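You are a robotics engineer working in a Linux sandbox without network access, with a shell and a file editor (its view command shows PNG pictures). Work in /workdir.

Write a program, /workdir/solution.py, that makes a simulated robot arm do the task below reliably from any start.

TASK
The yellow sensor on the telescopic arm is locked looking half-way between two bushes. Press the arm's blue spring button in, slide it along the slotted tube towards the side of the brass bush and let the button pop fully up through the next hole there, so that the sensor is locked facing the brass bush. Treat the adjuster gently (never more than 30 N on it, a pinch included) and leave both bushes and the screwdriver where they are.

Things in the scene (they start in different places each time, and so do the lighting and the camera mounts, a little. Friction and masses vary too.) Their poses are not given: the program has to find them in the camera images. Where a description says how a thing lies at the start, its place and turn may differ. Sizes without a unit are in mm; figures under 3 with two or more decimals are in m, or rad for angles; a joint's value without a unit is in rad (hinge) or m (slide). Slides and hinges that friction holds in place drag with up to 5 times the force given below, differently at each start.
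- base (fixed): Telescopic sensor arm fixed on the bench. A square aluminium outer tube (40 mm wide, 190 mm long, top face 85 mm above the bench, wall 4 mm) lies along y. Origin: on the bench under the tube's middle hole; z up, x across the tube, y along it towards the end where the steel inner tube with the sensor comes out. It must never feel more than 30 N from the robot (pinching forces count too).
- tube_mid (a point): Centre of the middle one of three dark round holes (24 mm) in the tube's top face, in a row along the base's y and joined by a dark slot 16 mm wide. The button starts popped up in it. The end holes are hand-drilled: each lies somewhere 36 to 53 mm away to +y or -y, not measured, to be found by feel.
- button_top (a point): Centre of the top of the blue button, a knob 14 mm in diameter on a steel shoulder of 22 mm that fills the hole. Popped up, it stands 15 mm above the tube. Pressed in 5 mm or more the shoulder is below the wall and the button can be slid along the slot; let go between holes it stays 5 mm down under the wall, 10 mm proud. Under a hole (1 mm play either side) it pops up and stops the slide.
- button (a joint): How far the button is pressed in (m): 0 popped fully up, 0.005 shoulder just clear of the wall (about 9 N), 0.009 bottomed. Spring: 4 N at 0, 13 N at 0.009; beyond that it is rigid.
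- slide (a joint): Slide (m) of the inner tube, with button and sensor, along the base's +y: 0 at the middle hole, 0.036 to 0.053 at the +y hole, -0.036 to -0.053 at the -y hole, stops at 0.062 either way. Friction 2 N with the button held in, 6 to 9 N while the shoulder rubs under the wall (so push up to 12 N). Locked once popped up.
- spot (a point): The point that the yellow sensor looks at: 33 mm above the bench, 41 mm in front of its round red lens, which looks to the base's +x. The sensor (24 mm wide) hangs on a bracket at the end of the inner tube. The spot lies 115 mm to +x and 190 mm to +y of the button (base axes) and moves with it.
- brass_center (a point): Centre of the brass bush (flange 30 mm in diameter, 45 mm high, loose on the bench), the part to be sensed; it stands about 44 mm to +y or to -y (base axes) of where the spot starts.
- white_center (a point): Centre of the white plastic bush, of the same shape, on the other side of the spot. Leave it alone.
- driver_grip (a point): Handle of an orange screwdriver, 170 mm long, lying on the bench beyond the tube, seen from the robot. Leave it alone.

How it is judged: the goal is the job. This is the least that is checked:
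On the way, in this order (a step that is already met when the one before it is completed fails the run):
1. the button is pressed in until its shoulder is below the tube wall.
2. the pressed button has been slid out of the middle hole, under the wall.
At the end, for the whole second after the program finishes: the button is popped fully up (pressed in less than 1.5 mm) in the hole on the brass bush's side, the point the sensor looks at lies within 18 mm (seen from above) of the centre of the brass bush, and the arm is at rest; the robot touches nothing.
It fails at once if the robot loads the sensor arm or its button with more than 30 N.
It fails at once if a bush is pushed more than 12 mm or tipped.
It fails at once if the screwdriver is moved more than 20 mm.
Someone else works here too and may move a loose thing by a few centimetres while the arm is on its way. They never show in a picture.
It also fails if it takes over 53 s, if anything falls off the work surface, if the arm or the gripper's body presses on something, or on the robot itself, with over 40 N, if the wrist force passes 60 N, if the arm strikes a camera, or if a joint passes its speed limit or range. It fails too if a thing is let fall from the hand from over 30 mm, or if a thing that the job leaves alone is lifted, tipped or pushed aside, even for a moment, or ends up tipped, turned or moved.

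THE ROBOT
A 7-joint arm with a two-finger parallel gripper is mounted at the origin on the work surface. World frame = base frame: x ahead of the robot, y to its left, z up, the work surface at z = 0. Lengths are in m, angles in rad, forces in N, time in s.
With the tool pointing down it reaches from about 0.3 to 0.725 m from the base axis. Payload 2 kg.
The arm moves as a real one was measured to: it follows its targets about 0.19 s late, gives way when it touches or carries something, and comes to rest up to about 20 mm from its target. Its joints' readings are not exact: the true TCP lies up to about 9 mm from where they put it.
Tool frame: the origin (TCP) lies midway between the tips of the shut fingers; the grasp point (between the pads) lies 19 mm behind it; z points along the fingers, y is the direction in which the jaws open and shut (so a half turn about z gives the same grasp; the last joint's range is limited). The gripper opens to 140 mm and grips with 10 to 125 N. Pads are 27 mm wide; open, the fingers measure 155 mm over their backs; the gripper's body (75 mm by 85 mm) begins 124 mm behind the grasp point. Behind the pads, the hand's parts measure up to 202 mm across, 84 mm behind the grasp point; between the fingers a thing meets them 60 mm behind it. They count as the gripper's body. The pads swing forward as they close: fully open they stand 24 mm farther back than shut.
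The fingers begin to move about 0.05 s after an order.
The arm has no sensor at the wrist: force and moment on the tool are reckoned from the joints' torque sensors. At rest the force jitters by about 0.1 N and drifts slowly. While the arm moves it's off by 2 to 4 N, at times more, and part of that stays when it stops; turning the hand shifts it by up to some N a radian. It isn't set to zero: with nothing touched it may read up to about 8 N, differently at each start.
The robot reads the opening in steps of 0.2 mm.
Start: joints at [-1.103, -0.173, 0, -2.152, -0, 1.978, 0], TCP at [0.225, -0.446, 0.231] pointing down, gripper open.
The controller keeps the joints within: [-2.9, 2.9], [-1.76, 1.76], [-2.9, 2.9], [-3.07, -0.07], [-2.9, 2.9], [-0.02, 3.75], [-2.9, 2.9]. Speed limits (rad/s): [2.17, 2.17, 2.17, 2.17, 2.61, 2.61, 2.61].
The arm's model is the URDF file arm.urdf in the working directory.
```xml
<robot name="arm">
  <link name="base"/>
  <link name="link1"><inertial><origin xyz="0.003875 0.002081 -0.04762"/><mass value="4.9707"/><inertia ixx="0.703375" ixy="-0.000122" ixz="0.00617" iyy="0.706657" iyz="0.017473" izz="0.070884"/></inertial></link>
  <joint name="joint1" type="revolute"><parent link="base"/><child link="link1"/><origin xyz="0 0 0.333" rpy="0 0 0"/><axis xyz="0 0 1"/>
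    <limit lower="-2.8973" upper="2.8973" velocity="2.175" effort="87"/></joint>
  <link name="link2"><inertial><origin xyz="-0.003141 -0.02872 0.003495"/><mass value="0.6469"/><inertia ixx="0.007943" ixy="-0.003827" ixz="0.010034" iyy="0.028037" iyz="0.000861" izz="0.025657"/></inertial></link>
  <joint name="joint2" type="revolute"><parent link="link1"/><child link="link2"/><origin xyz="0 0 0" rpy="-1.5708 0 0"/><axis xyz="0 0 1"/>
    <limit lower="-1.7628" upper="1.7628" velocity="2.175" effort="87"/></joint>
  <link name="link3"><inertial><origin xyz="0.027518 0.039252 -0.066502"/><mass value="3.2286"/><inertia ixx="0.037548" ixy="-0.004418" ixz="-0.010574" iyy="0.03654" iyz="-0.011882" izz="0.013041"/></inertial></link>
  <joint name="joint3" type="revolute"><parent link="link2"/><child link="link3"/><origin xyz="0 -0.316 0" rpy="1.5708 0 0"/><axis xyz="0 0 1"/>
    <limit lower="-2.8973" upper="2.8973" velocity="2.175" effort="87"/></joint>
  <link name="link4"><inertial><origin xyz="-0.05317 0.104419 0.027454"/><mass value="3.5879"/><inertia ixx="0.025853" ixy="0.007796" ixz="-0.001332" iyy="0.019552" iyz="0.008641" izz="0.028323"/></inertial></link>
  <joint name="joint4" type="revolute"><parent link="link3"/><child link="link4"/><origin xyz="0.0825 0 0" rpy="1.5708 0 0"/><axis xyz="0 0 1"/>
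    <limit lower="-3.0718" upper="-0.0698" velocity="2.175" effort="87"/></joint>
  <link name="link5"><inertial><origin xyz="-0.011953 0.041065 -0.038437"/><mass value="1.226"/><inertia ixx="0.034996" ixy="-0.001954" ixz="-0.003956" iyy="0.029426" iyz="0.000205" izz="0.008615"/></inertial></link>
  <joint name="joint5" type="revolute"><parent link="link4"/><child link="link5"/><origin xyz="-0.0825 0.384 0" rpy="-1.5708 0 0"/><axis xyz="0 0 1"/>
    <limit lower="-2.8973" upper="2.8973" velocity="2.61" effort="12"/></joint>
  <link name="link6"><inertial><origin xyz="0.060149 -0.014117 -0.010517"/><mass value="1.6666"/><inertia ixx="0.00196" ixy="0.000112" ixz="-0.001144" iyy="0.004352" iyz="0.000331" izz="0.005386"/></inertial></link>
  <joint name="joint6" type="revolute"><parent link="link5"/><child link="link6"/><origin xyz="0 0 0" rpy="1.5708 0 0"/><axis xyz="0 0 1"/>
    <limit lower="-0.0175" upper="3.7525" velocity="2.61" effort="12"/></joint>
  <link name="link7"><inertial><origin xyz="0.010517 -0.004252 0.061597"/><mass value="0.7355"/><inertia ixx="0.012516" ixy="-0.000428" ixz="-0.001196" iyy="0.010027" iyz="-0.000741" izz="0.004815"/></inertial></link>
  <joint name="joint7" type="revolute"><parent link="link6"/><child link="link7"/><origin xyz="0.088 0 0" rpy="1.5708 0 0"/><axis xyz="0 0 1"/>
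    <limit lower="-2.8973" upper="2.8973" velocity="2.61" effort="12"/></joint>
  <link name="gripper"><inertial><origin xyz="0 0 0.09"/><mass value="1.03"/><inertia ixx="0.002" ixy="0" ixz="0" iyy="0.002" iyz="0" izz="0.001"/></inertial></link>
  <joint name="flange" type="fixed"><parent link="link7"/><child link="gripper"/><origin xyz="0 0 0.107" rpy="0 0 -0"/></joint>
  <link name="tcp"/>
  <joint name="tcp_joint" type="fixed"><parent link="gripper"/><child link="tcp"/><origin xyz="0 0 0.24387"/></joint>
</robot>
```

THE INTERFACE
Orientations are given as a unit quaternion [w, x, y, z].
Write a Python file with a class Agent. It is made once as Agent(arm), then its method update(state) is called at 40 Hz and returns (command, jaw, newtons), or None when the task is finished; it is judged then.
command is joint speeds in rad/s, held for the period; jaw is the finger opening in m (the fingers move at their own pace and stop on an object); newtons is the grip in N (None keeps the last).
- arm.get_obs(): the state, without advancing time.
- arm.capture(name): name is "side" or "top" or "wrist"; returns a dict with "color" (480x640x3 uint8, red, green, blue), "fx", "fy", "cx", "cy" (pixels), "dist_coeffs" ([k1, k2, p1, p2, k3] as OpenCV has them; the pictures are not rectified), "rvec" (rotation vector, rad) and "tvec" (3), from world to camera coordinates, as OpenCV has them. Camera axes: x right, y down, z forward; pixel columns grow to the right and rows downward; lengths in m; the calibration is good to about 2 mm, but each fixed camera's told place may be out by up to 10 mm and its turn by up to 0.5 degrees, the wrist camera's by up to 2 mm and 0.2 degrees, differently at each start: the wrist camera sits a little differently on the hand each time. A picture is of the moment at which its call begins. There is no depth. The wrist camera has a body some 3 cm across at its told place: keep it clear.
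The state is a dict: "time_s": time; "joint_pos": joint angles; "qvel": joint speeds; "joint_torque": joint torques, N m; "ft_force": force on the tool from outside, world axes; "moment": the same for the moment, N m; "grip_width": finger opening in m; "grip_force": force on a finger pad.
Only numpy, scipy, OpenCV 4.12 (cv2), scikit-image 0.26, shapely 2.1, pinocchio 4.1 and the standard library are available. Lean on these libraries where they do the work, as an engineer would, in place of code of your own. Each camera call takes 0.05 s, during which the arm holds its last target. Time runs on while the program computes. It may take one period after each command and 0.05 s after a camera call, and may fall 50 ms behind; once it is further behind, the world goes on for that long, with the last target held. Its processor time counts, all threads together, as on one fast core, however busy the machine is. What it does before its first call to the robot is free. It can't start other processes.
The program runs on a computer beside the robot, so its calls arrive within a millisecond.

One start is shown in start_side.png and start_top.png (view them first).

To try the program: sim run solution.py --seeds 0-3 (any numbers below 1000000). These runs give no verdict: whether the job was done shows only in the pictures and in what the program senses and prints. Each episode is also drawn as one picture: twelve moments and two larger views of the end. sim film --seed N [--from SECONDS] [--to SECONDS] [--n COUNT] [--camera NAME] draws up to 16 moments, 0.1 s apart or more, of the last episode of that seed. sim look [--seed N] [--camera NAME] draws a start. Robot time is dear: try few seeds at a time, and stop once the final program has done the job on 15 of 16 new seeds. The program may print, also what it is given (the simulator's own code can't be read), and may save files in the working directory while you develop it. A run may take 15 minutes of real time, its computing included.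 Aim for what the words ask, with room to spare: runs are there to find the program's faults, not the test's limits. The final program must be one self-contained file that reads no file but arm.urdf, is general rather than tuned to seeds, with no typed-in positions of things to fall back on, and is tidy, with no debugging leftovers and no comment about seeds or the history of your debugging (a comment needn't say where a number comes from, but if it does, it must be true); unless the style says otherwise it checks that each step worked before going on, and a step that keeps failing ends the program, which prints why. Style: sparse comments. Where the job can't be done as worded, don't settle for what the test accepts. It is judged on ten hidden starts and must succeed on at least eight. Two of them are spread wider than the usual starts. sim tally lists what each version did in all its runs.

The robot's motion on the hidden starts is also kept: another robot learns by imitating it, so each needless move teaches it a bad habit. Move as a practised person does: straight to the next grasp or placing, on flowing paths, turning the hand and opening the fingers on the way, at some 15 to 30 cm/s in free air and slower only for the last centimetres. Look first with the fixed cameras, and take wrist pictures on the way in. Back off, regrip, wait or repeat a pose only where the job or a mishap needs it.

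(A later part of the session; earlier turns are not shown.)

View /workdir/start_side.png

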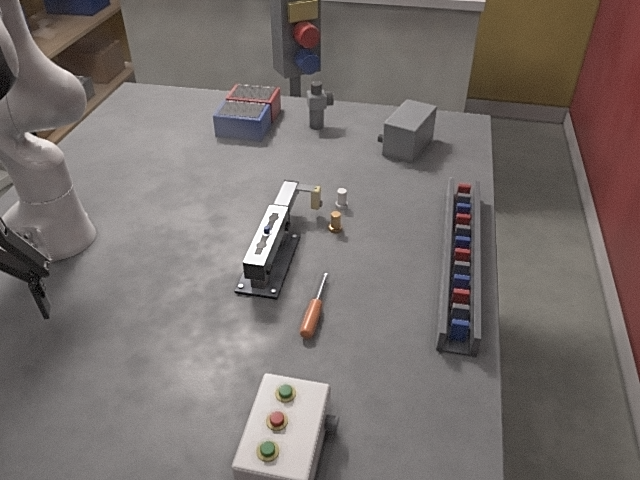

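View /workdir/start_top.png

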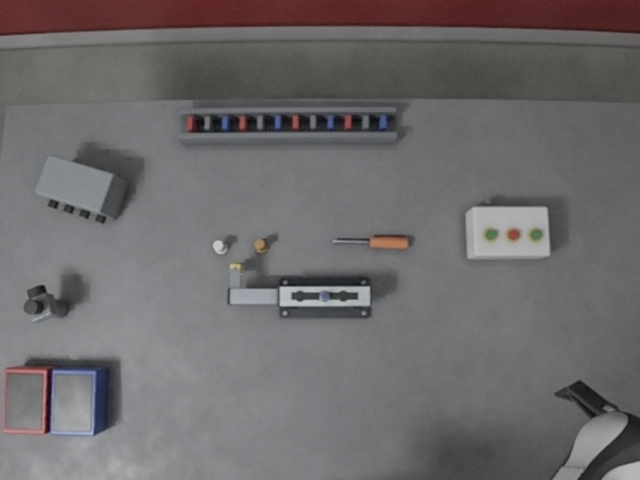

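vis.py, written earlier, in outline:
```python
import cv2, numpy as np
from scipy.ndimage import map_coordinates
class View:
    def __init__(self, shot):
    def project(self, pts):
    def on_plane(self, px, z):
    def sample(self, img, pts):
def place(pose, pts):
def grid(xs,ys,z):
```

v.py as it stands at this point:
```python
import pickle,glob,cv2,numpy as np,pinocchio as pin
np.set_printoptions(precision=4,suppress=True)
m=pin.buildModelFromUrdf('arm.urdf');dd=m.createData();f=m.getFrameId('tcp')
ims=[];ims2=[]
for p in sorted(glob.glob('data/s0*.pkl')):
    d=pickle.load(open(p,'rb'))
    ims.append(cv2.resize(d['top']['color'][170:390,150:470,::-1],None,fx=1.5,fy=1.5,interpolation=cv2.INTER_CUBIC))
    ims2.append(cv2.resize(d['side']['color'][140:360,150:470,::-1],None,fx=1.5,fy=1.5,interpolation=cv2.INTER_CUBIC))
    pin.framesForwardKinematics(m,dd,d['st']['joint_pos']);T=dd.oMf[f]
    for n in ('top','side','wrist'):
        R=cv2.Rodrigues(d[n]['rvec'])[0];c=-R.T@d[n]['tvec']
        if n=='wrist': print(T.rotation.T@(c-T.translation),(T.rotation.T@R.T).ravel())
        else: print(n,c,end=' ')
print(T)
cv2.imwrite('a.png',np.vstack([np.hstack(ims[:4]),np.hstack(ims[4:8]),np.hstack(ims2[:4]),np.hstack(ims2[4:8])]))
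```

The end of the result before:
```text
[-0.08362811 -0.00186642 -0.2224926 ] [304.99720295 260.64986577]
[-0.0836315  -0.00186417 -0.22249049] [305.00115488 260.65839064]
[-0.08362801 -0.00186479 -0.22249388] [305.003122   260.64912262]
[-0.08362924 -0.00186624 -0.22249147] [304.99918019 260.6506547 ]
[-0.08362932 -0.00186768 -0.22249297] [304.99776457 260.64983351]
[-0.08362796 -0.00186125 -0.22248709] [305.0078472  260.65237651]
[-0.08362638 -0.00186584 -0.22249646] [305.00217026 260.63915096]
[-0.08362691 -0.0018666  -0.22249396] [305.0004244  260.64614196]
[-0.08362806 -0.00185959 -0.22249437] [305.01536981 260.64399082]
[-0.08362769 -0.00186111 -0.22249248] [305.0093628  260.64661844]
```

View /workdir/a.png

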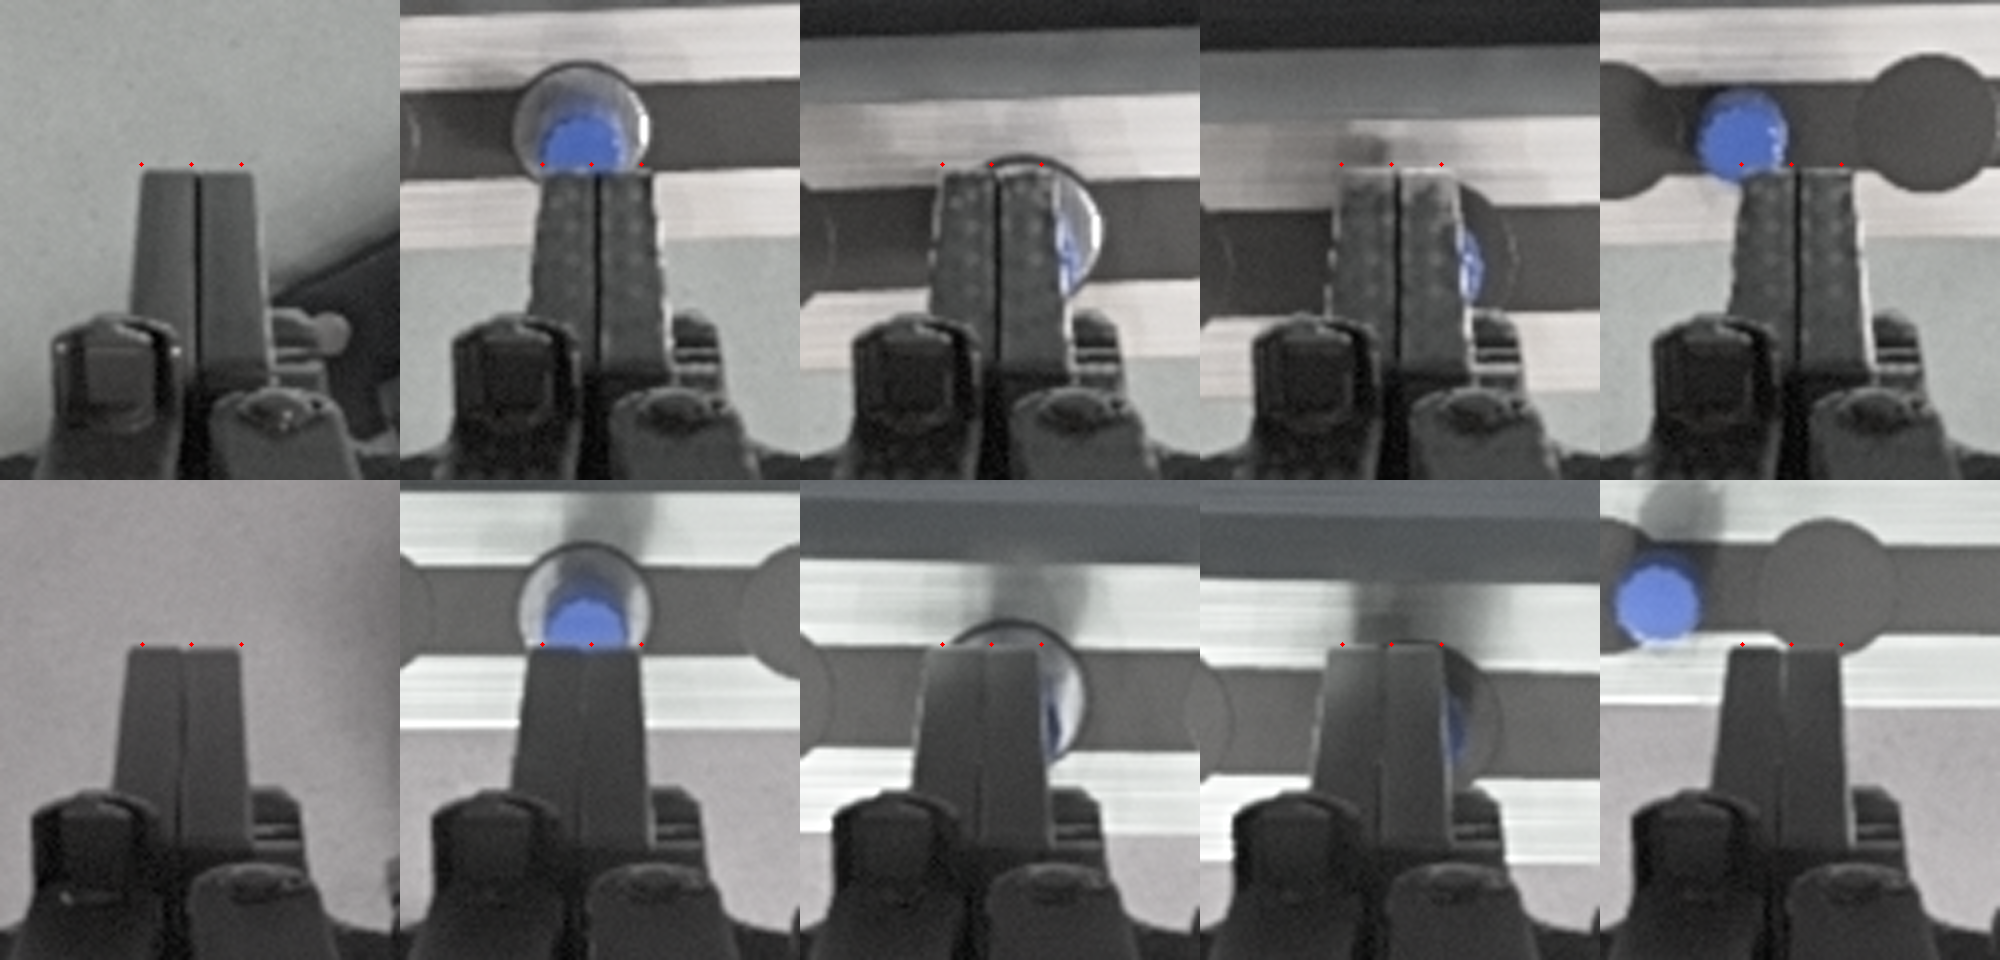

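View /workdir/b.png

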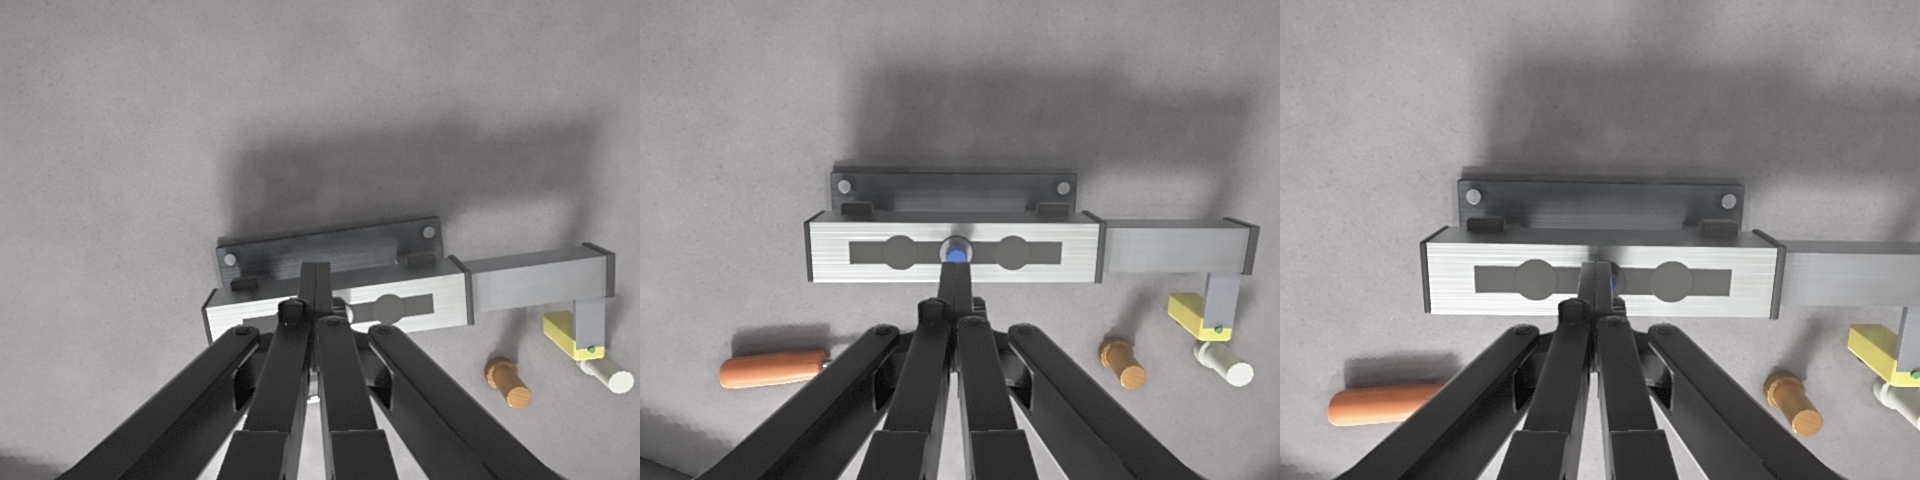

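```bash
cd /workdir; cat > ident.py <<'E'
import pickle,glob,numpy as np,pinocchio as pin
from scipy.optimize import lsq_linear
np.set_printoptions(precision=2,suppress=True,linewidth=200)
m=pin.buildModelFromUrdf('arm.urdf');dd=m.createData()
for fr in('gripper','tcp'):
  f=m.getFrameId(fr)
  for fn in (['e_464'],['e_497'],['e_464','e_497']):
    A=[];b=[]
    for n in fn:
      log,shots,pose=pickle.load(open(f'data/{n}.pkl','rb'))
      for i in range(3,len(log)-2):
        l=log[i];q=l['joint_pos'];v=l['qvel']
        if log[i+1]['time_s']-log[i-3]['time_s']>.101: continue
        a=(log[i+1]['qvel']-log[i-1]['qvel'])/.05
        dq=log[i-1]['qt']-q
        J=pin.computeFrameJacobian(m,dd,q,f,pin.LOCAL_WORLD_ALIGNED)
        Jt=pin.computeFrameJacobian(m,dd,q,m.getFrameId('tcp'),pin.LOCAL_WORLD_ALIGNED)
        t=l['joint_torque']-pin.computeGeneralizedGravity(m,dd,q)
        X=np.c_[np.diag(dq),J[:3].T@J[:3]@dq,J[3:].T@J[3:]@dq,-np.diag(v),-J[:3].T@J[:3]@v,-J[3:].T@J[3:]@v,-np.diag(np.sign(v)),-np.diag(a),np.eye(7)]
        k=abs(v)>.008
        A.append(X[k]);b.append(t[k])
    A=np.vstack(A);b=np.concatenate(b);x=np.linalg.lstsq(A,b,rcond=None)[0]
    print(fr,fn,'rms',np.std(A@x-b));print(' K',x[:9],'D',x[9:18],'\n fr',x[18:25],'I',x[25:32],'c',x[32:])
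E
python3 ident.py
cat > fit.py <<'E'
from vis import *
from scipy.optimize import least_squares
import pickle,time,pinocchio as pin
np.set_printoptions(precision=2,suppress=True,linewidth=200)
rows=[]
for fn in('e_464','e_497'):
    log,shots,pose=pickle.load(open(f'data/{fn}.pkl','rb'))
    w=[s for s in shots if s[1]=='wrist']
    v=View(w[6][3])
    p=pose.copy();p[:2]={'e_464':[0.46465262,-0.03801578],'e_497':[0.51032417,0.09656515]}[fn]
    Y,X=np.meshgrid(np.arange(-.11,.11,.000125),np.arange(-.03,.03,.000125))
    px=v.project(place(p,np.stack([X,Y,X*0+.085],-1))).astype(np.float32)
    im=cv2.remap(v.rgb[...,::-1],px[...,0],px[...,1],2)
    for y in range(0,1760,80): cv2.line(im,(y,0),(y,20),(0,0,255))
    rows.append(im)
cv2.imwrite('a.png',np.vstack(rows))
E
python3 fit.py
```

View /workdir/a.png

```text
gripper ['e_464'] rms 0.3326531706619514
 K [  9.7   41.67  43.56  34.26  43.1   18.41  -9.12 368.94 -17.01] D [-2.69  7.65 -0.81  7.3   9.85  5.3  -4.5  72.69 -2.59] 
 fr [-0.06  0.36 -0.01 -0.13 -0.14 -0.44 -0.66] I [ 0.84  0.42  1.17  0.34  0.03  0.11 -0.49] c [ 1.1  -2.25  0.45  4.13  0.61  1.56  0.14]
gripper ['e_497'] rms 0.2918766539856377
 K [-67.97  20.41 -59.88  -1.66  32.27  24.59   5.78 468.27  12.33] D [-12.86   5.56 -10.41   0.33   4.53   5.21   0.58  78.31   2.39] 
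 fr [-0.84 -0.06 -0.64 -0.23 -0.07 -0.05 -0.14] I [-1.04  0.42 -0.87  0.14  0.13  0.03  0.08] c [-1.24 -1.15 -1.22  0.9   0.    0.22  0.23]
gripper ['e_464', 'e_497'] rms 0.8515142321605106
 K [ -5.75  40.21 -17.4   17.44  39.19  18.44  -3.01 382.63  -9.06] D [-4.54  8.59 -6.2   5.46  5.57  4.22 -1.75 74.83 -1.61] 
 fr [-0.74  0.24 -0.92 -0.22 -0.1  -0.31 -0.51] I [-0.13  0.56 -0.91  0.33  0.11  0.17 -0.26] c [-0.11 -1.71 -0.43  2.48  0.28  0.91  0.16]
tcp ['e_464'] rms 0.3443487605063648
 K [-24.46  46.26  15.44  20.36  22.83  24.18 -11.39 307.16 -24.93] D [-10.34   7.77  -5.78   4.13   3.31   6.73  -7.21  65.23  -3.32] 
 fr [-0.09  0.02 -0.59 -0.5  -0.36 -0.05 -0.75] I [-0.19 -0.07 -0.38  0.44  0.16 -0.03 -0.62] c [ 1.14 -2.28  0.07  3.93  0.53  1.57  0.11]
tcp ['e_497'] rms 0.38271960119058335
 K [-71.63  41.83 -99.31  -3.14   4.72  27.21  -1.84 319.93  -3.46] D [-14.55   9.57 -16.74   1.92  -0.05   7.84  -1.73  60.49  -0.63] 
 fr [-1.14 -0.42 -1.06 -0.79 -0.62  0.18 -0.43] I [-2.05  0.03 -2.56  0.53  0.25 -0.15 -0.17] c [-1.09 -1.26 -0.94  0.72  0.04  0.19  0.19]
tcp ['e_464', 'e_497'] rms 0.8586606702601317
 K [-26.47  52.66 -33.56  13.74  13.4   21.88  -7.07 283.37 -19.57] D [-8.41 10.86 -7.85  5.77  0.07  5.76 -3.99 59.43 -3.21] 
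 fr [-0.88 -0.06 -1.22 -0.61 -0.55 -0.03 -0.69] I [-1.09  0.12 -2.05  0.62  0.22  0.07 -0.4 ] c [-0.03 -1.76 -0.45  2.3   0.29  0.9   0.11]
```

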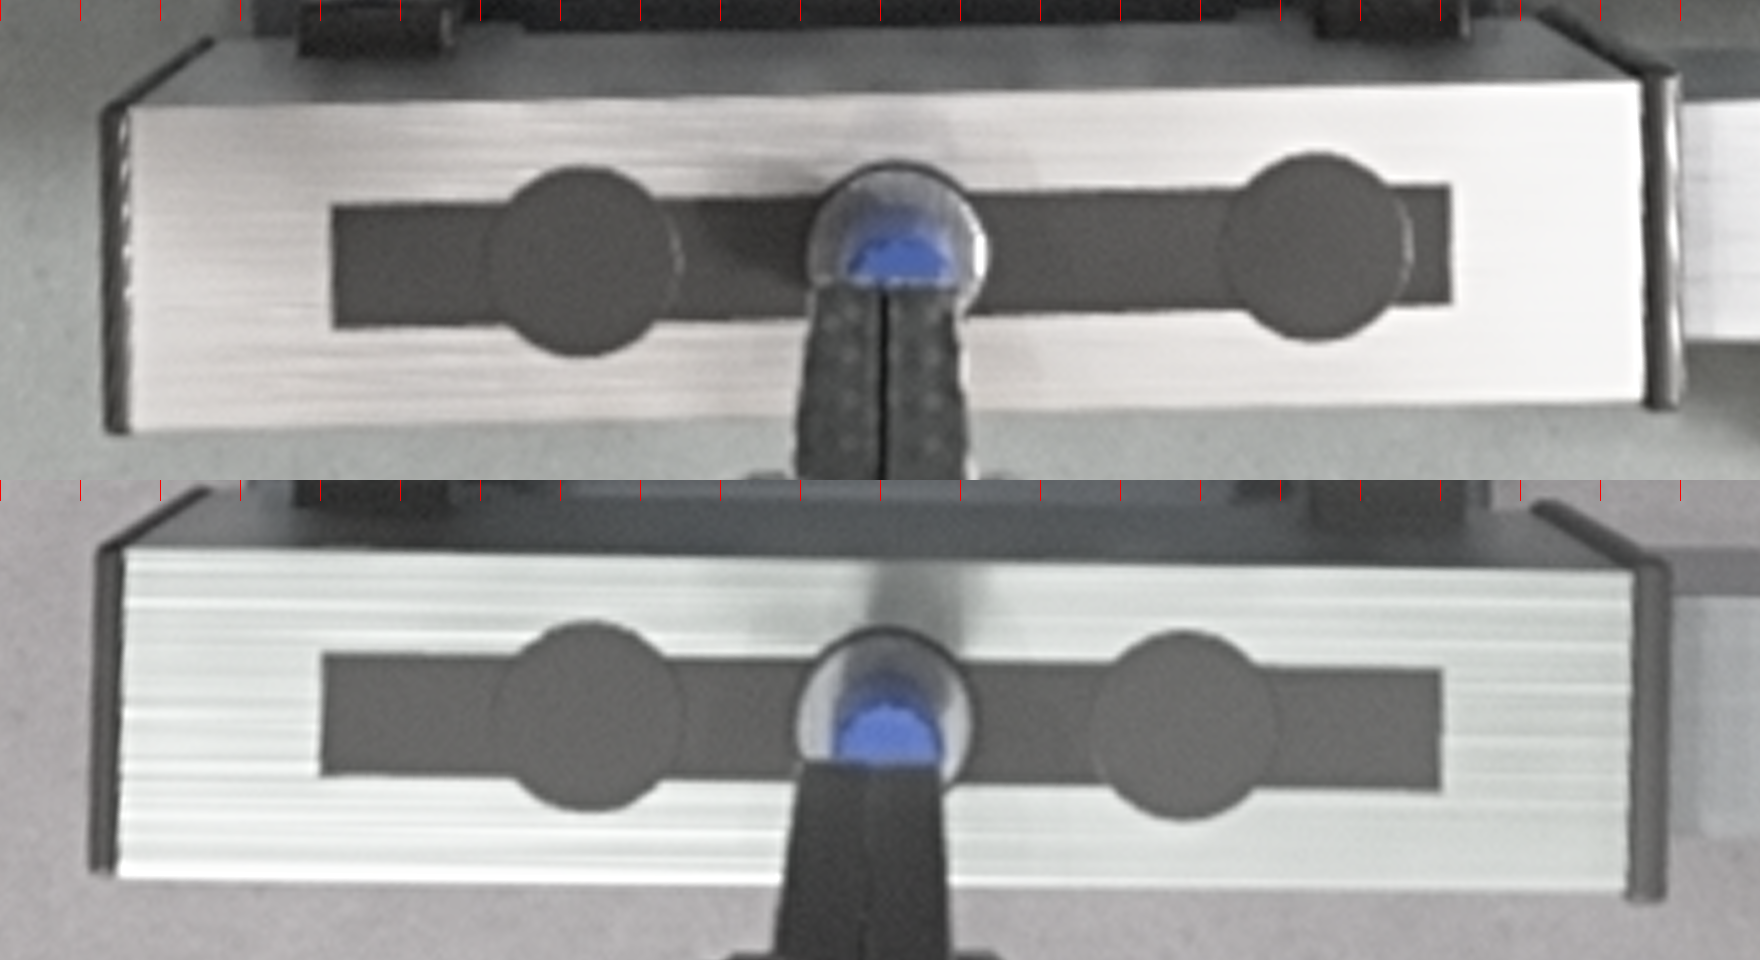

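```bash
cd /workdir; cat > solution.py <<'E'
"""Lock the telescopic sensor arm facing the brass bush.

The shut fingertips press the button, drag it to the hole while the wrist camera watches
knob and hole, and feel it follow them up as they rise.
"""
import os
from collections import deque

import cv2
import numpy as np
import pinocchio as pin
from scipy.ndimage import map_coordinates
from scipy.optimize import least_squares

DT = 0.025
UP = np.array([0.0, 0.0, 1.0])

# Sensor arm, in its base frame (m).
TUBE_TOP, TUBE_HALF_WIDTH, TUBE_HALF_LENGTH = 0.085, 0.020, 0.095
SLOT_HALF_WIDTH, SLOT_HALF_LENGTH, HOLE_RADIUS = 0.008, 0.070, 0.012
HOLE_RANGE = (0.034, 0.055)
BUTTON_TOP, BUTTON_TRAVEL, BUTTON_CLEAR = 0.100, 0.009, 0.005
SENSOR_XY, SPOT_XY, BUSH_OFFSET, BUSH_MID = (0.066, 0.190), (0.115, 0.190), 0.044, 0.030

PAD_HALF_WIDTH = 0.0135
PRESS_OFFSET = 0.011  # fingertips stand off-centre, so that the knob's near side stays in view
PRESS_FORCE, MAX_PRESS_FORCE, MAX_PUSH, MAX_LOAD = 15.5, 19.0, 14.0, 24.0
GRIP_FORCE = 20.0

CRUISE, TOUCH_SPEED, DRAG_SPEED, CREEP_SPEED, ACCELERATION = 0.28, 0.025, 0.04, 0.004, 0.8
HOMING_GAIN, SPEED_FEEDBACK, MAX_JOINT_SPEED = 4.0, 1.5, 1.5
LOOK_HEIGHT, PARK_HEIGHT = 0.06, 0.06
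AIM_OFFSETS = (0.0, 0.0, 0.0012, -0.0012, 0.0024)  # one per try, beyond the hole's seen centre
DEADLINE = 48.0


class Failure(Exception):
    pass


class View:
    """One picture with its calibration."""

    def __init__(self, shot):
        self.rgb = shot["color"]
        self.gray = cv2.cvtColor(self.rgb, cv2.COLOR_RGB2GRAY).astype(np.float32)
        self.K = np.array([[shot["fx"], 0, shot["cx"]], [0, shot["fy"], shot["cy"]], [0, 0, 1.0]])
        self.dist = np.asarray(shot["dist_coeffs"], float)
        self.rvec = np.asarray(shot["rvec"], float)
        self.tvec = np.asarray(shot["tvec"], float).ravel()
        self.R = cv2.Rodrigues(self.rvec)[0]
        self.eye = -self.R.T @ self.tvec

    def project(self, points):
        pixels = cv2.projectPoints(points.reshape(-1, 3), self.rvec, self.tvec, self.K, self.dist)[0]
        return pixels.reshape(points.shape[:-1] + (2,))

    def sample(self, image, points):
        pixels = self.project(points)
        return map_coordinates(image, [pixels[..., 1], pixels[..., 0]], order=1, cval=np.nan)

    def to_height(self, points, z):
        """Move points along their sight lines to height z."""
        rays = points - self.eye
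        return self.eye + rays * (z - self.eye[2]) / rays[..., 2:]

    def blobs(self, mask, z, min_area, max_area):
        _, _, stats, centres = cv2.connectedComponentsWithStats(mask.astype(np.uint8))
        area = stats[1:, cv2.CC_STAT_AREA]
        centres = centres[1:][(area >= min_area) & (area <= max_area)]
        if not len(centres):
            return np.empty((0, 3))
        flat = cv2.undistortPoints(centres[:, None], self.K, self.dist)[:, 0]
        return self.to_height(self.eye + np.c_[flat, np.ones(len(flat))] @ self.R, z)

    def blueness(self):
        """Positive for blue, negative for yellow and brass, zero for the bench."""
        r, g, b = cv2.split(cv2.GaussianBlur(self.rgb, (0, 0), 0.7).astype(np.float32))
        warm = (r + g) / 2
        tint = (b - warm) / (np.maximum(b, warm) + 20)
        return tint - np.median(tint[::8, ::8])

    def hide_hand(self, tip):
        """Blank the shut fingers, given the point at which their near edges meet."""
        half = np.array([[22, -5], [26, 31], [44, 31], [44, 52], [88, 52], [320, 240]])
        outline = np.vstack([half, half[::-1] * [-1, 1]]) + self.project(tip)
        mask = cv2.fillPoly(np.zeros(self.gray.shape, np.uint8), [outline.astype(np.int32)], 1)
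        self.gray[mask > 0] = np.nan


def turn(yaw):
    return pin.rpy.rpyToMatrix(0.0, 0.0, float(yaw))


def to_world(pose, points):
    """A pose is the base's (x, y, z, yaw)."""
    return np.asarray(points) @ turn(pose[3]).T + pose[:3]


def to_base(pose, points):
    return (points - pose[:3]) @ turn(pose[3])


def grid(xs, ys, z):
    return np.stack(np.broadcast_arrays(np.asarray(xs)[:, None], np.asarray(ys)[None], z), -1)


def steps(half, step):
    count = round(half / step)
    return np.arange(-count, count + 1) * step


def limit(vector, size):
    return vector * min(1.0, size / (np.linalg.norm(vector) + 1e-12))


def find_base(view):
    """Rough pose, from the small blue spot that sits in a dark slot between bright rims."""
    rim = grid([-0.015, 0.015], steps(0.085, 0.01), TUBE_TOP).reshape(-1, 3)
    slot = grid([0.0], np.r_[-0.065:-0.02:10j, 0.02:0.065:10j], TUBE_TOP).reshape(-1, 3)
    yaws = np.radians(np.arange(-90, 90))
    turns = np.array([turn(yaw).T for yaw in yaws])
    best, pose = 0.15, None
    for x, y, _ in view.blobs(view.blueness() > 0.14, BUTTON_TOP, 6, 120):
        if not 0.25 < np.hypot(x, y) < 0.8:
            continue
        bright = view.sample(view.gray, rim @ turns + [x, y, 0])
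        dark = view.sample(view.gray, slot @ turns + [x, y, 0])
        low, high = dark.mean(1) + dark.std(1), bright.mean(1) - bright.std(1)
        contrast = np.nan_to_num((high - low) / (high + low + 1))
        if contrast.max() > best:
            best, pose = contrast.max(), np.array([x, y, 0.0, yaws[contrast.argmax()]])
    return pose


def find_brass(view, pose):
    """The brass bush's offset along the pose's y from where the spot starts, or None."""
    warm = -view.blueness()
    sensor = grid(SENSOR_XY[0] + steps(0.02, 0.002), SENSOR_XY[1] + steps(0.02, 0.002), 0.06)
    facing = max((1, -1), key=lambda s: np.nansum(view.sample(warm, to_world(pose, sensor * [s, s, 1]))))
    offsets = to_base(pose, view.blobs(warm > 0.14, BUSH_MID, 30, 400))[:, :2] - facing * np.array(SPOT_XY)
    misses = np.hypot(offsets[:, 0], abs(offsets[:, 1]) - BUSH_OFFSET)
    return offsets[misses.argmin(), 1] if len(misses) and misses.min() < 0.035 else None


def match_tube(view, pose):
    """Shift the pose to where the top face's pattern fits best."""
    step, reach = 0.002, 0.04
    face = abs(grid(steps(0.018, step), steps(0.096, step), 0.0))
    dark = (face[..., 0] < SLOT_HALF_WIDTH) & (face[..., 1] < SLOT_HALF_LENGTH) | (face[..., 1] > TUBE_HALF_LENGTH)
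    area = view.sample(view.gray, to_world(pose, grid(steps(0.018 + reach, step), steps(0.096 + reach, step), TUBE_TOP)))
    if np.isnan(area).all():
        return pose
    area = np.nan_to_num(area, nan=np.nanmean(area))
    peak = cv2.minMaxLoc(cv2.matchTemplate(area, np.float32(~dark), cv2.TM_CCOEFF_NORMED))[3]
    return np.append(to_world(pose, [peak[1] * step - reach, peak[0] * step - reach, 0.0]), pose[3])


def match_hole(view, pose, side):
    ys = side * np.arange(*HOLE_RANGE, 0.0005)
    bulges = grid([-0.010, 0.010], steps(0.006, 0.001), TUBE_TOP).reshape(-1, 3)
    shade = view.sample(view.gray, to_world(pose, bulges + np.outer(ys, [0, 1, 0])[:, None]))
    return ys[np.ma.masked_invalid(shade).mean(1).argmin()]


def outline(holes):
    """Points on the top face's edges: place, direction from dark to bright, and hole each belongs to."""
    rows = []
    for s in (-1, 1):
        rows += [(s * SLOT_HALF_WIDTH, y, s, 0, 0, 0) for y in steps(0.066, 0.003)
                 if min(abs(y - h) for h in (0, *holes)) > HOLE_RADIUS]
        rows += [(x, s * SLOT_HALF_LENGTH, 0, s, 0, 0) for x in steps(0.005, 0.001)]
        rows += [(x, s * (TUBE_HALF_LENGTH - 0.0005), 0, -s, 0, 0) for x in steps(0.015, 0.003)]
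        for k, hole in enumerate(holes):
            rows += [(s * HOLE_RADIUS * np.cos(a), hole + HOLE_RADIUS * np.sin(a), s * np.cos(a), np.sin(a), k == 0, k == 1)
                     for a in steps(0.7, 0.1)]
    rows = np.array(rows, float)
    return np.c_[rows[:, :2], np.full(len(rows), TUBE_TOP)], np.c_[rows[:, 2:4], np.zeros(len(rows))], rows[:, 4:]


def refine_tube(view, pose, holes, reach):
    """Fit pose and holes to the edges found within reach; also gives the share of the outline that fits."""
    points, normals, owner = outline(holes)
    total, across = len(points), steps(reach, 0.00025)
    slope = np.gradient(view.sample(view.gray, to_world(pose, points[:, None] + normals[:, None] * across[:, None])), axis=1)
    slope[np.isnan(slope).any(1)] = 0
    seen = slope.max(1) > 1.5
    if seen.sum() < 0.4 * total:
        return pose, holes, 0.0
    points, normals, owner, slope = points[seen], normals[seen], owner[seen], slope[seen]
    near_peak = abs(across - across[slope.argmax(1), None]) < 0.0009
    weight = np.maximum(slope - 0.4 * slope.max(1, keepdims=True), 0) * near_peak
    edges = to_world(pose, points + normals * (weight @ across / weight.sum(1))[:, None])

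    def misfit(p):
        found = to_base(p, view.to_height(edges, p[2] + TUBE_TOP))
        return 1000 * (((found - points) * normals).sum(1) - owner @ p[4:6] * normals[:, 1] - p[6])

    fit = least_squares(misfit, np.r_[pose, 0, 0, 0], loss="soft_l1", f_scale=0.3, x_scale="jac", max_nfev=10)
    return fit.x[:4], holes + fit.x[4:6], np.sum(abs(fit.fun) < 0.5) / total


def fit_tube(view, guess):
    """Pose and the two end holes' y from a wrist picture, or None."""
    pose = match_tube(view, guess)
    for reach in (0.005, 0.002):
        holes = np.array([match_hole(view, pose, side) for side in (-1, 1)])
        pose, holes, share = refine_tube(view, pose, holes, reach)
    return (pose, holes) if share > 0.6 and abs(pose[2]) < 0.02 else None


def find_knob(view, pose, near):
    """The knob's y along the slot, or None."""
    ys = near + steps(0.02, 0.0004)
    patch = to_world(pose, grid(steps(0.009, 0.0006), ys, BUTTON_TOP - BUTTON_TRAVEL))
    weight = np.clip((np.nan_to_num(view.sample(view.blueness(), patch)) - 0.12) / 0.12, 0, 1).sum(0)
    return weight @ ys / weight.sum() if weight.sum() > 40 else None


class Agent:
    def __init__(self, arm):
        self.arm = arm
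        self.model = pin.buildModelFromUrdf("arm.urdf" if os.path.exists("arm.urdf") else
                                            os.path.join(os.path.dirname(__file__), "arm.urdf"))
        self.data = self.model.createData()
        self.frame = self.model.getFrameId("tcp")
        self.velocity = np.zeros(3)
        self.commanded = np.zeros(7)
        self.readings = deque(maxlen=10)
        self.force_zero = np.zeros(3)
        self.pose = None
        self.side = 0
        self.holes = []
        self.knob = 0.0
        self.job = self.run()

    def update(self, state):
        self.state = state
        self.jacobian = pin.computeFrameJacobian(self.model, self.data, state["joint_pos"], self.frame, pin.LOCAL_WORLD_ALIGNED)
        self.tcp = pin.updateFramePlacement(self.model, self.data, self.frame).copy()
        self.readings.append(state["ft_force"])
        command = next(self.job, None)
        if command is None:
            return None
        command = command / max(1.0, abs(command).max() / MAX_JOINT_SPEED)
        self.commanded += command * DT
        return command, 0.0, GRIP_FORCE

    @property
    def now(self):
        return self.state["time_s"]

    @property
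    def tip(self):
        return to_base(self.pose, self.tcp.translation)

    @property
    def force(self):
        """Contact force on the fingers, base axes."""
        return (np.mean(list(self.readings)[-2:], axis=0) - self.force_zero) @ turn(self.pose[3])

    @property
    def lead(self):
        """How far the joint targets run ahead of the joints, up to a constant."""
        return self.commanded - self.state["joint_pos"]

    @property
    def hole(self):
        return np.median(self.holes)

    def drive(self, velocity, turn_rate=0.0):
        """Joint speeds for a tip velocity in base axes; speed feedback overcomes lag and friction."""
        self.velocity += limit(turn(self.pose[3]) @ velocity - self.velocity, ACCELERATION * DT)
        upright = turn(self.pose[3]) @ np.diag([1.0, -1.0, -1.0])
        spin = turn_rate * pin.log3(upright @ self.tcp.rotation.T)
        wanted = np.linalg.pinv(self.jacobian) @ np.r_[self.velocity, spin]
        return wanted + SPEED_FEEDBACK * (wanted - self.state["qvel"])

    def look(self):
        """Update base pose, hole and knob from a wrist picture; tells whether the knob was seen."""
        view = View(self.arm.capture("wrist"))
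        view.hide_hand(self.tcp.act(np.array([-PAD_HALF_WIDTH, 0.0, 0.0])))
        fit = fit_tube(view, self.pose)
        if fit is None:
            return False
        self.pose = fit[0]
        self.holes.append(fit[1][int(self.side > 0)])
        knob = find_knob(view, self.pose, self.knob)
        if knob is not None and self.tip[2] < BUTTON_TOP + PARK_HEIGHT:
            self.knob = knob
        return knob is not None

    def survey(self):
        for _ in range(4):
            view = View(self.arm.capture("top"))
            pose = find_base(view)
            brass = None if pose is None else find_brass(view, pose)
            if brass is not None:
                self.pose, self.side = pose, np.sign(brass)
                return
            yield np.zeros(7)
        raise Failure("cannot see the " + ("sensor arm" if pose is None else "brass bush"))

    def approach(self):
        """One arc from wherever the hand is down to just over the knob, corrected by wrist pictures."""
        began = next_look = self.now
        while True:
            gap = np.array([PRESS_OFFSET, self.knob]) - self.tip[:2]
            distance, height = np.linalg.norm(gap), self.tip[2] - BUTTON_TOP
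            if self.holes and height < 0.005 and distance < 0.003:
                self.force_zero = np.mean(self.readings, axis=0)
                return
            if self.now > began + 8:
                raise Failure("cannot reach the button" if self.holes else "the wrist camera cannot find the tube")
            if self.now >= next_look and distance < 0.08 and height > 0.025:
                self.look()
                next_look = self.now + 0.4
            floor = 0.12 * np.tanh(distance / 0.06) + (0.0 if self.holes else LOOK_HEIGHT)
            speed = CRUISE * np.tanh(HOMING_GAIN * distance / CRUISE)
            sink = np.clip(TOUCH_SPEED + 3.0 * (height - floor - 0.005), 0.0, 0.15)
            turn_rate = min(HOMING_GAIN, 1.5 * max(np.linalg.norm(self.velocity), speed * (distance < 0.05)) / (distance + 1e-6))
            yield self.drive(np.append(limit(HOMING_GAIN * gap, speed), -sink), turn_rate)

    def pressing_speed(self, newtons):
        return np.clip(0.005 * (self.force[2] - newtons), -TOUCH_SPEED, TOUCH_SPEED)

    def press(self, newtons):
        began = self.now
        while self.force[2] < newtons - 1.5:
            too_deep = self.tip[2] < BUTTON_TOP - BUTTON_TRAVEL - 0.0045
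            if too_deep or self.now > began + 4 or np.linalg.norm(self.force) > MAX_LOAD:
                return False
            yield self.drive(np.array([0.0, 0.0, self.pressing_speed(newtons)]))
        return self.tip[2] < BUTTON_TOP - BUTTON_CLEAR

    def drag(self, newtons, beyond):
        """Carry the pressed knob to the hole; gives up if it jams or slips from under the fingers."""
        began, under = self.now, self.knob - self.tip[1]
        direction = np.sign(self.hole + beyond - self.knob)
        checkpoints = [0.026, 0.012, 0.003]
        while True:
            self.knob = self.tip[1] + under
            left = direction * (self.hole + beyond - self.knob)
            if left < 0.0002:
                return True
            jammed = abs(self.force[1]) > MAX_PUSH or np.linalg.norm(self.force) > MAX_LOAD
            if jammed or abs(under) > 0.007 or self.now > began + 6:
                return False
            if checkpoints and left < checkpoints[0]:
                checkpoints = [c for c in checkpoints if c < left]
                if self.look():
                    under = self.knob - self.tip[1]
            speed = np.clip(HOMING_GAIN * left, CREEP_SPEED, DRAG_SPEED)
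            yield self.drive(np.array([0.0, direction * speed, 0.3 * self.pressing_speed(newtons)]))

    def release(self, relaxed):
        """Take off the sideways push and rise; a button that pops follows the fingers all the way up."""
        began, bottom, felt = self.now, self.tip[2], []
        strain = self.lead - relaxed
        self.velocity[:] = 0
        while self.tip[2] < bottom + BUTTON_TRAVEL and self.now < began + 3:
            if 0.005 < self.tip[2] - bottom < 0.008:
                felt.append(self.force[2])
            easing = strain / 0.12
            strain = strain - easing * DT
            yield self.drive(TOUCH_SPEED * min(1.0, (self.now - began) / 0.2) * UP) - easing
        return bool(felt) and np.mean(felt) > 2.5

    def rise(self, height):
        began, over = self.now, self.tip[:2]
        while (left := BUTTON_TOP + height - self.tip[2]) > 0.004 and self.now < began + 2:
            yield self.drive(np.append(2.0 * (over - self.tip[:2]), min(0.15, 0.01 + 5.0 * left)))

    def settle(self):
        for _ in range(40):
            if abs(self.state["qvel"]).max() < 0.01:
                return
            yield self.drive(np.zeros(3))

    def adjust(self):
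        newtons = PRESS_FORCE
        for offset in AIM_OFFSETS:
            yield from self.approach()
            pressed = yield from self.press(newtons)
            relaxed = self.lead
            arrived = pressed and (yield from self.drag(newtons, self.side * offset))
            popped = yield from self.release(relaxed)
            if pressed and popped and abs(self.knob - self.hole) < 0.004:
                yield from self.rise(PARK_HEIGHT)
                yield from self.settle()
                if not self.look() or abs(self.knob - self.hole) < 0.003:
                    return
            trouble = ("the button did not go in" if not pressed else
                       "the button jammed or slipped" if not arrived else "the button did not pop up in the hole")
            print(f"{self.now:.1f} s: {trouble}")
            if self.now > DEADLINE - 10:
                break
            if not arrived:
                newtons = min(newtons + 2.0, MAX_PRESS_FORCE)
                yield from self.rise(0.03)
        raise Failure(trouble)

    def run(self):
        try:
            yield from self.survey()
            yield from self.adjust()
            print(f"Done: the button is locked {1000 * self.hole:+.1f} mm from the middle hole, on the brass bush's side.")
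        except Failure as failure:
            print(f"Stopped: {failure}.")
            if self.pose is not None:
                yield from self.rise(PARK_HEIGHT)
                yield from self.settle()
E
cat > t.py <<'E'
from solution import *
import pickle,glob,time
np.set_printoptions(precision=2,suppress=True,linewidth=200)
for p in sorted(glob.glob('data/s0*.pkl')):
    d=pickle.load(open(p,'rb'));t=time.process_time();v=View(d['top']);po=find_base(v);print(po*[1e3,1e3,1,57.3],find_brass(v,po),time.process_time()-t)
m=pin.buildModelFromUrdf('arm.urdf');dd=m.createData();f=m.getFrameId('tcp')
for fn in('e_464','e_497'):
    log,shots,pose=pickle.load(open(f'data/{fn}.pkl','rb'))
    for tag,n,st,sh in shots:
        if n!='wrist':continue
        t=time.process_time()
        v=View(sh);pin.framesForwardKinematics(m,dd,st['joint_pos']);T=dd.oMf[f]
        v.hide_hand(T.act(np.array([-.0135,0,0])));r=fit_tube(v,pose)
        if r is None: print(tag,None);continue
        k=find_knob(v,r[0],0.01)
        print(tag,r[0]*[1e3,1e3,1e3,57.3],r[1]*1e3,k and round(k*1e3,2),to_base(r[0],T.translation)*1e3,round(time.process_time()-t,3))
E
python3 t.py
```

```text
[452.88 -56.77   0.   -35.  ] 0.050356074280161645 0.021057820000000005
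[596.53 -92.24   0.    18.  ] 0.037705541663510894 0.012683349999999982
[497.14 112.68   0.    28.  ] -0.04747342053649872 0.011451140000000026
[464.36 -30.08   0.    25.  ] 0.037979156316621965 0.011126360000000002
[537.83  65.36   0.     0.  ] -0.05125881872701438 0.020415289999999864
[532.47  26.03   0.    12.  ] 0.03942813867875558 0.014077160000000033
[504.05   7.37   0.   -17.  ] 0.04183490666113071 0.01313256000000007
[507.34  97.9    0.    -2.  ] -0.04434886254820852 0.011916640000000145
fly None
fly None
fly [465.92 -37.3    0.78  25.06] [-38.27  53.33] -0.39 [ -8.27   7.53 157.9 ] 0.019
hold [465.99 -37.23   0.63  25.05] [-38.28  53.35] -0.02 [ -6.13   8.28 157.73] 0.016
down [465.98 -37.23   0.66  25.05] [-38.27  53.35] -0.01 [ -6.12   8.28 157.69] 0.015
down [466.   -36.81   0.44  25.08] [-38.27  53.37] 1.27 [  0.61   2.82 145.65] 0.014
down [465.96 -36.34   0.19  25.13] [-38.25  53.4 ] 1.28 [  0.33  -1.57 133.87] 0.015
down [465.95 -35.72   0.21  25.2 ] [-38.27  53.38] None [ -2.6   -2.25 119.15] 0.014
down [465.97 -35.12   0.19  25.26] [-38.24  53.35] None [ -3.24  -3.47 104.43] 0.013
down [465.97 -34.82   0.21  25.29] [-38.24  53.4 ] 7.26 [-3.2  -3.79 98.57] 0.014
pressed [465.99 -34.52   0.16  25.31] [-38.25  53.42] 6.81 [-3.07 -4.1  93.12] 0.013
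slide [466.   -34.38   0.07  25.29] [-38.27  53.44] 6.89 [-3.01 -3.97 93.17] 0.014
slide [465.95 -34.31   0.26  25.29] [-38.22  53.43] 7.29 [-2.92 -3.43 93.01] 0.014
slide [466.03 -34.26   0.42  25.3 ] [-38.23  53.43] None [-2.88  1.46 92.87] 0.014
slide [466.11 -34.22   0.68  25.3 ] [-38.29  53.42] 18.42 [-2.78  7.7  92.62] 0.014
slide [466.15 -34.2    1.03  25.3 ] [-38.25  53.42] None [-2.64 13.92 92.29] 0.017
stop [466.19 -34.17   1.17  25.29] [-38.24  53.43] None [-2.61 16.61 92.17] 0.018
up [466.4  -36.46   1.98  25.07] [-38.29  53.39] 22.82 [  1.93  32.41 142.52] 0.016
fly None
fly None
fly [510.87  95.66   0.44  28.14] [-36.2   37.41] 0.72 [-14.42  21.98 158.26] 0.013
hold [510.92  95.71   0.46  28.13] [-36.23  38.09] 0.68 [-10.82  22.98 157.81] 0.012
down [510.94  95.7    0.43  28.14] [-36.22  38.12] 0.7 [-10.83  22.99 157.83] 0.012
down [510.77  96.08  -0.3   28.19] [-36.25  38.15] 1.0 [  0.51   2.07 146.01] 0.013
down [510.69  96.46  -0.43  28.19] [-36.16  38.26] 1.08 [  2.67   0.06 134.76] 0.013
down [510.56  97.03  -0.42  28.25] [-36.22  38.27] None [ -0.6   -0.62 119.94] 0.012
down [510.46  97.61  -0.41  28.28] [-36.21  38.28] None [ -0.88  -1.7  105.11] 0.012
down [510.38  97.73  -0.39  28.3 ] [-36.15  38.3 ] 6.72 [-0.78 -2.11 99.12] 0.012
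pressed [510.37  97.96  -0.36  28.32] [-36.15  38.33] None [-0.66 -2.23 93.8 ] 0.012
slide [510.35  98.09  -0.33  28.32] [-36.17  38.29] None [-0.6  -2.07 93.76] 0.013
slide [510.31  98.24  -0.29  28.3 ] [-36.17  38.26] None [-0.55 -1.86 93.73] 0.012
slide [510.24  98.41  -0.18  28.32] [-36.2   38.26] None [-0.55 -1.63 93.67] 0.014
slide [510.23  98.56  -0.12  28.31] [-36.15  38.26] None [-0.57 -0.86 93.65] 0.016
slide [510.33  98.6    0.11  28.32] [-36.22  38.23] None [-0.5   5.86 93.42] 0.013
stop [510.35  98.61   0.28  28.32] [-36.2   38.25] None [-0.44  8.72 93.26] 0.014
up [511.26  96.41   1.18  28.11] [-36.24  38.18] 11.02 [  3.69  33.79 145.82] 0.013
```

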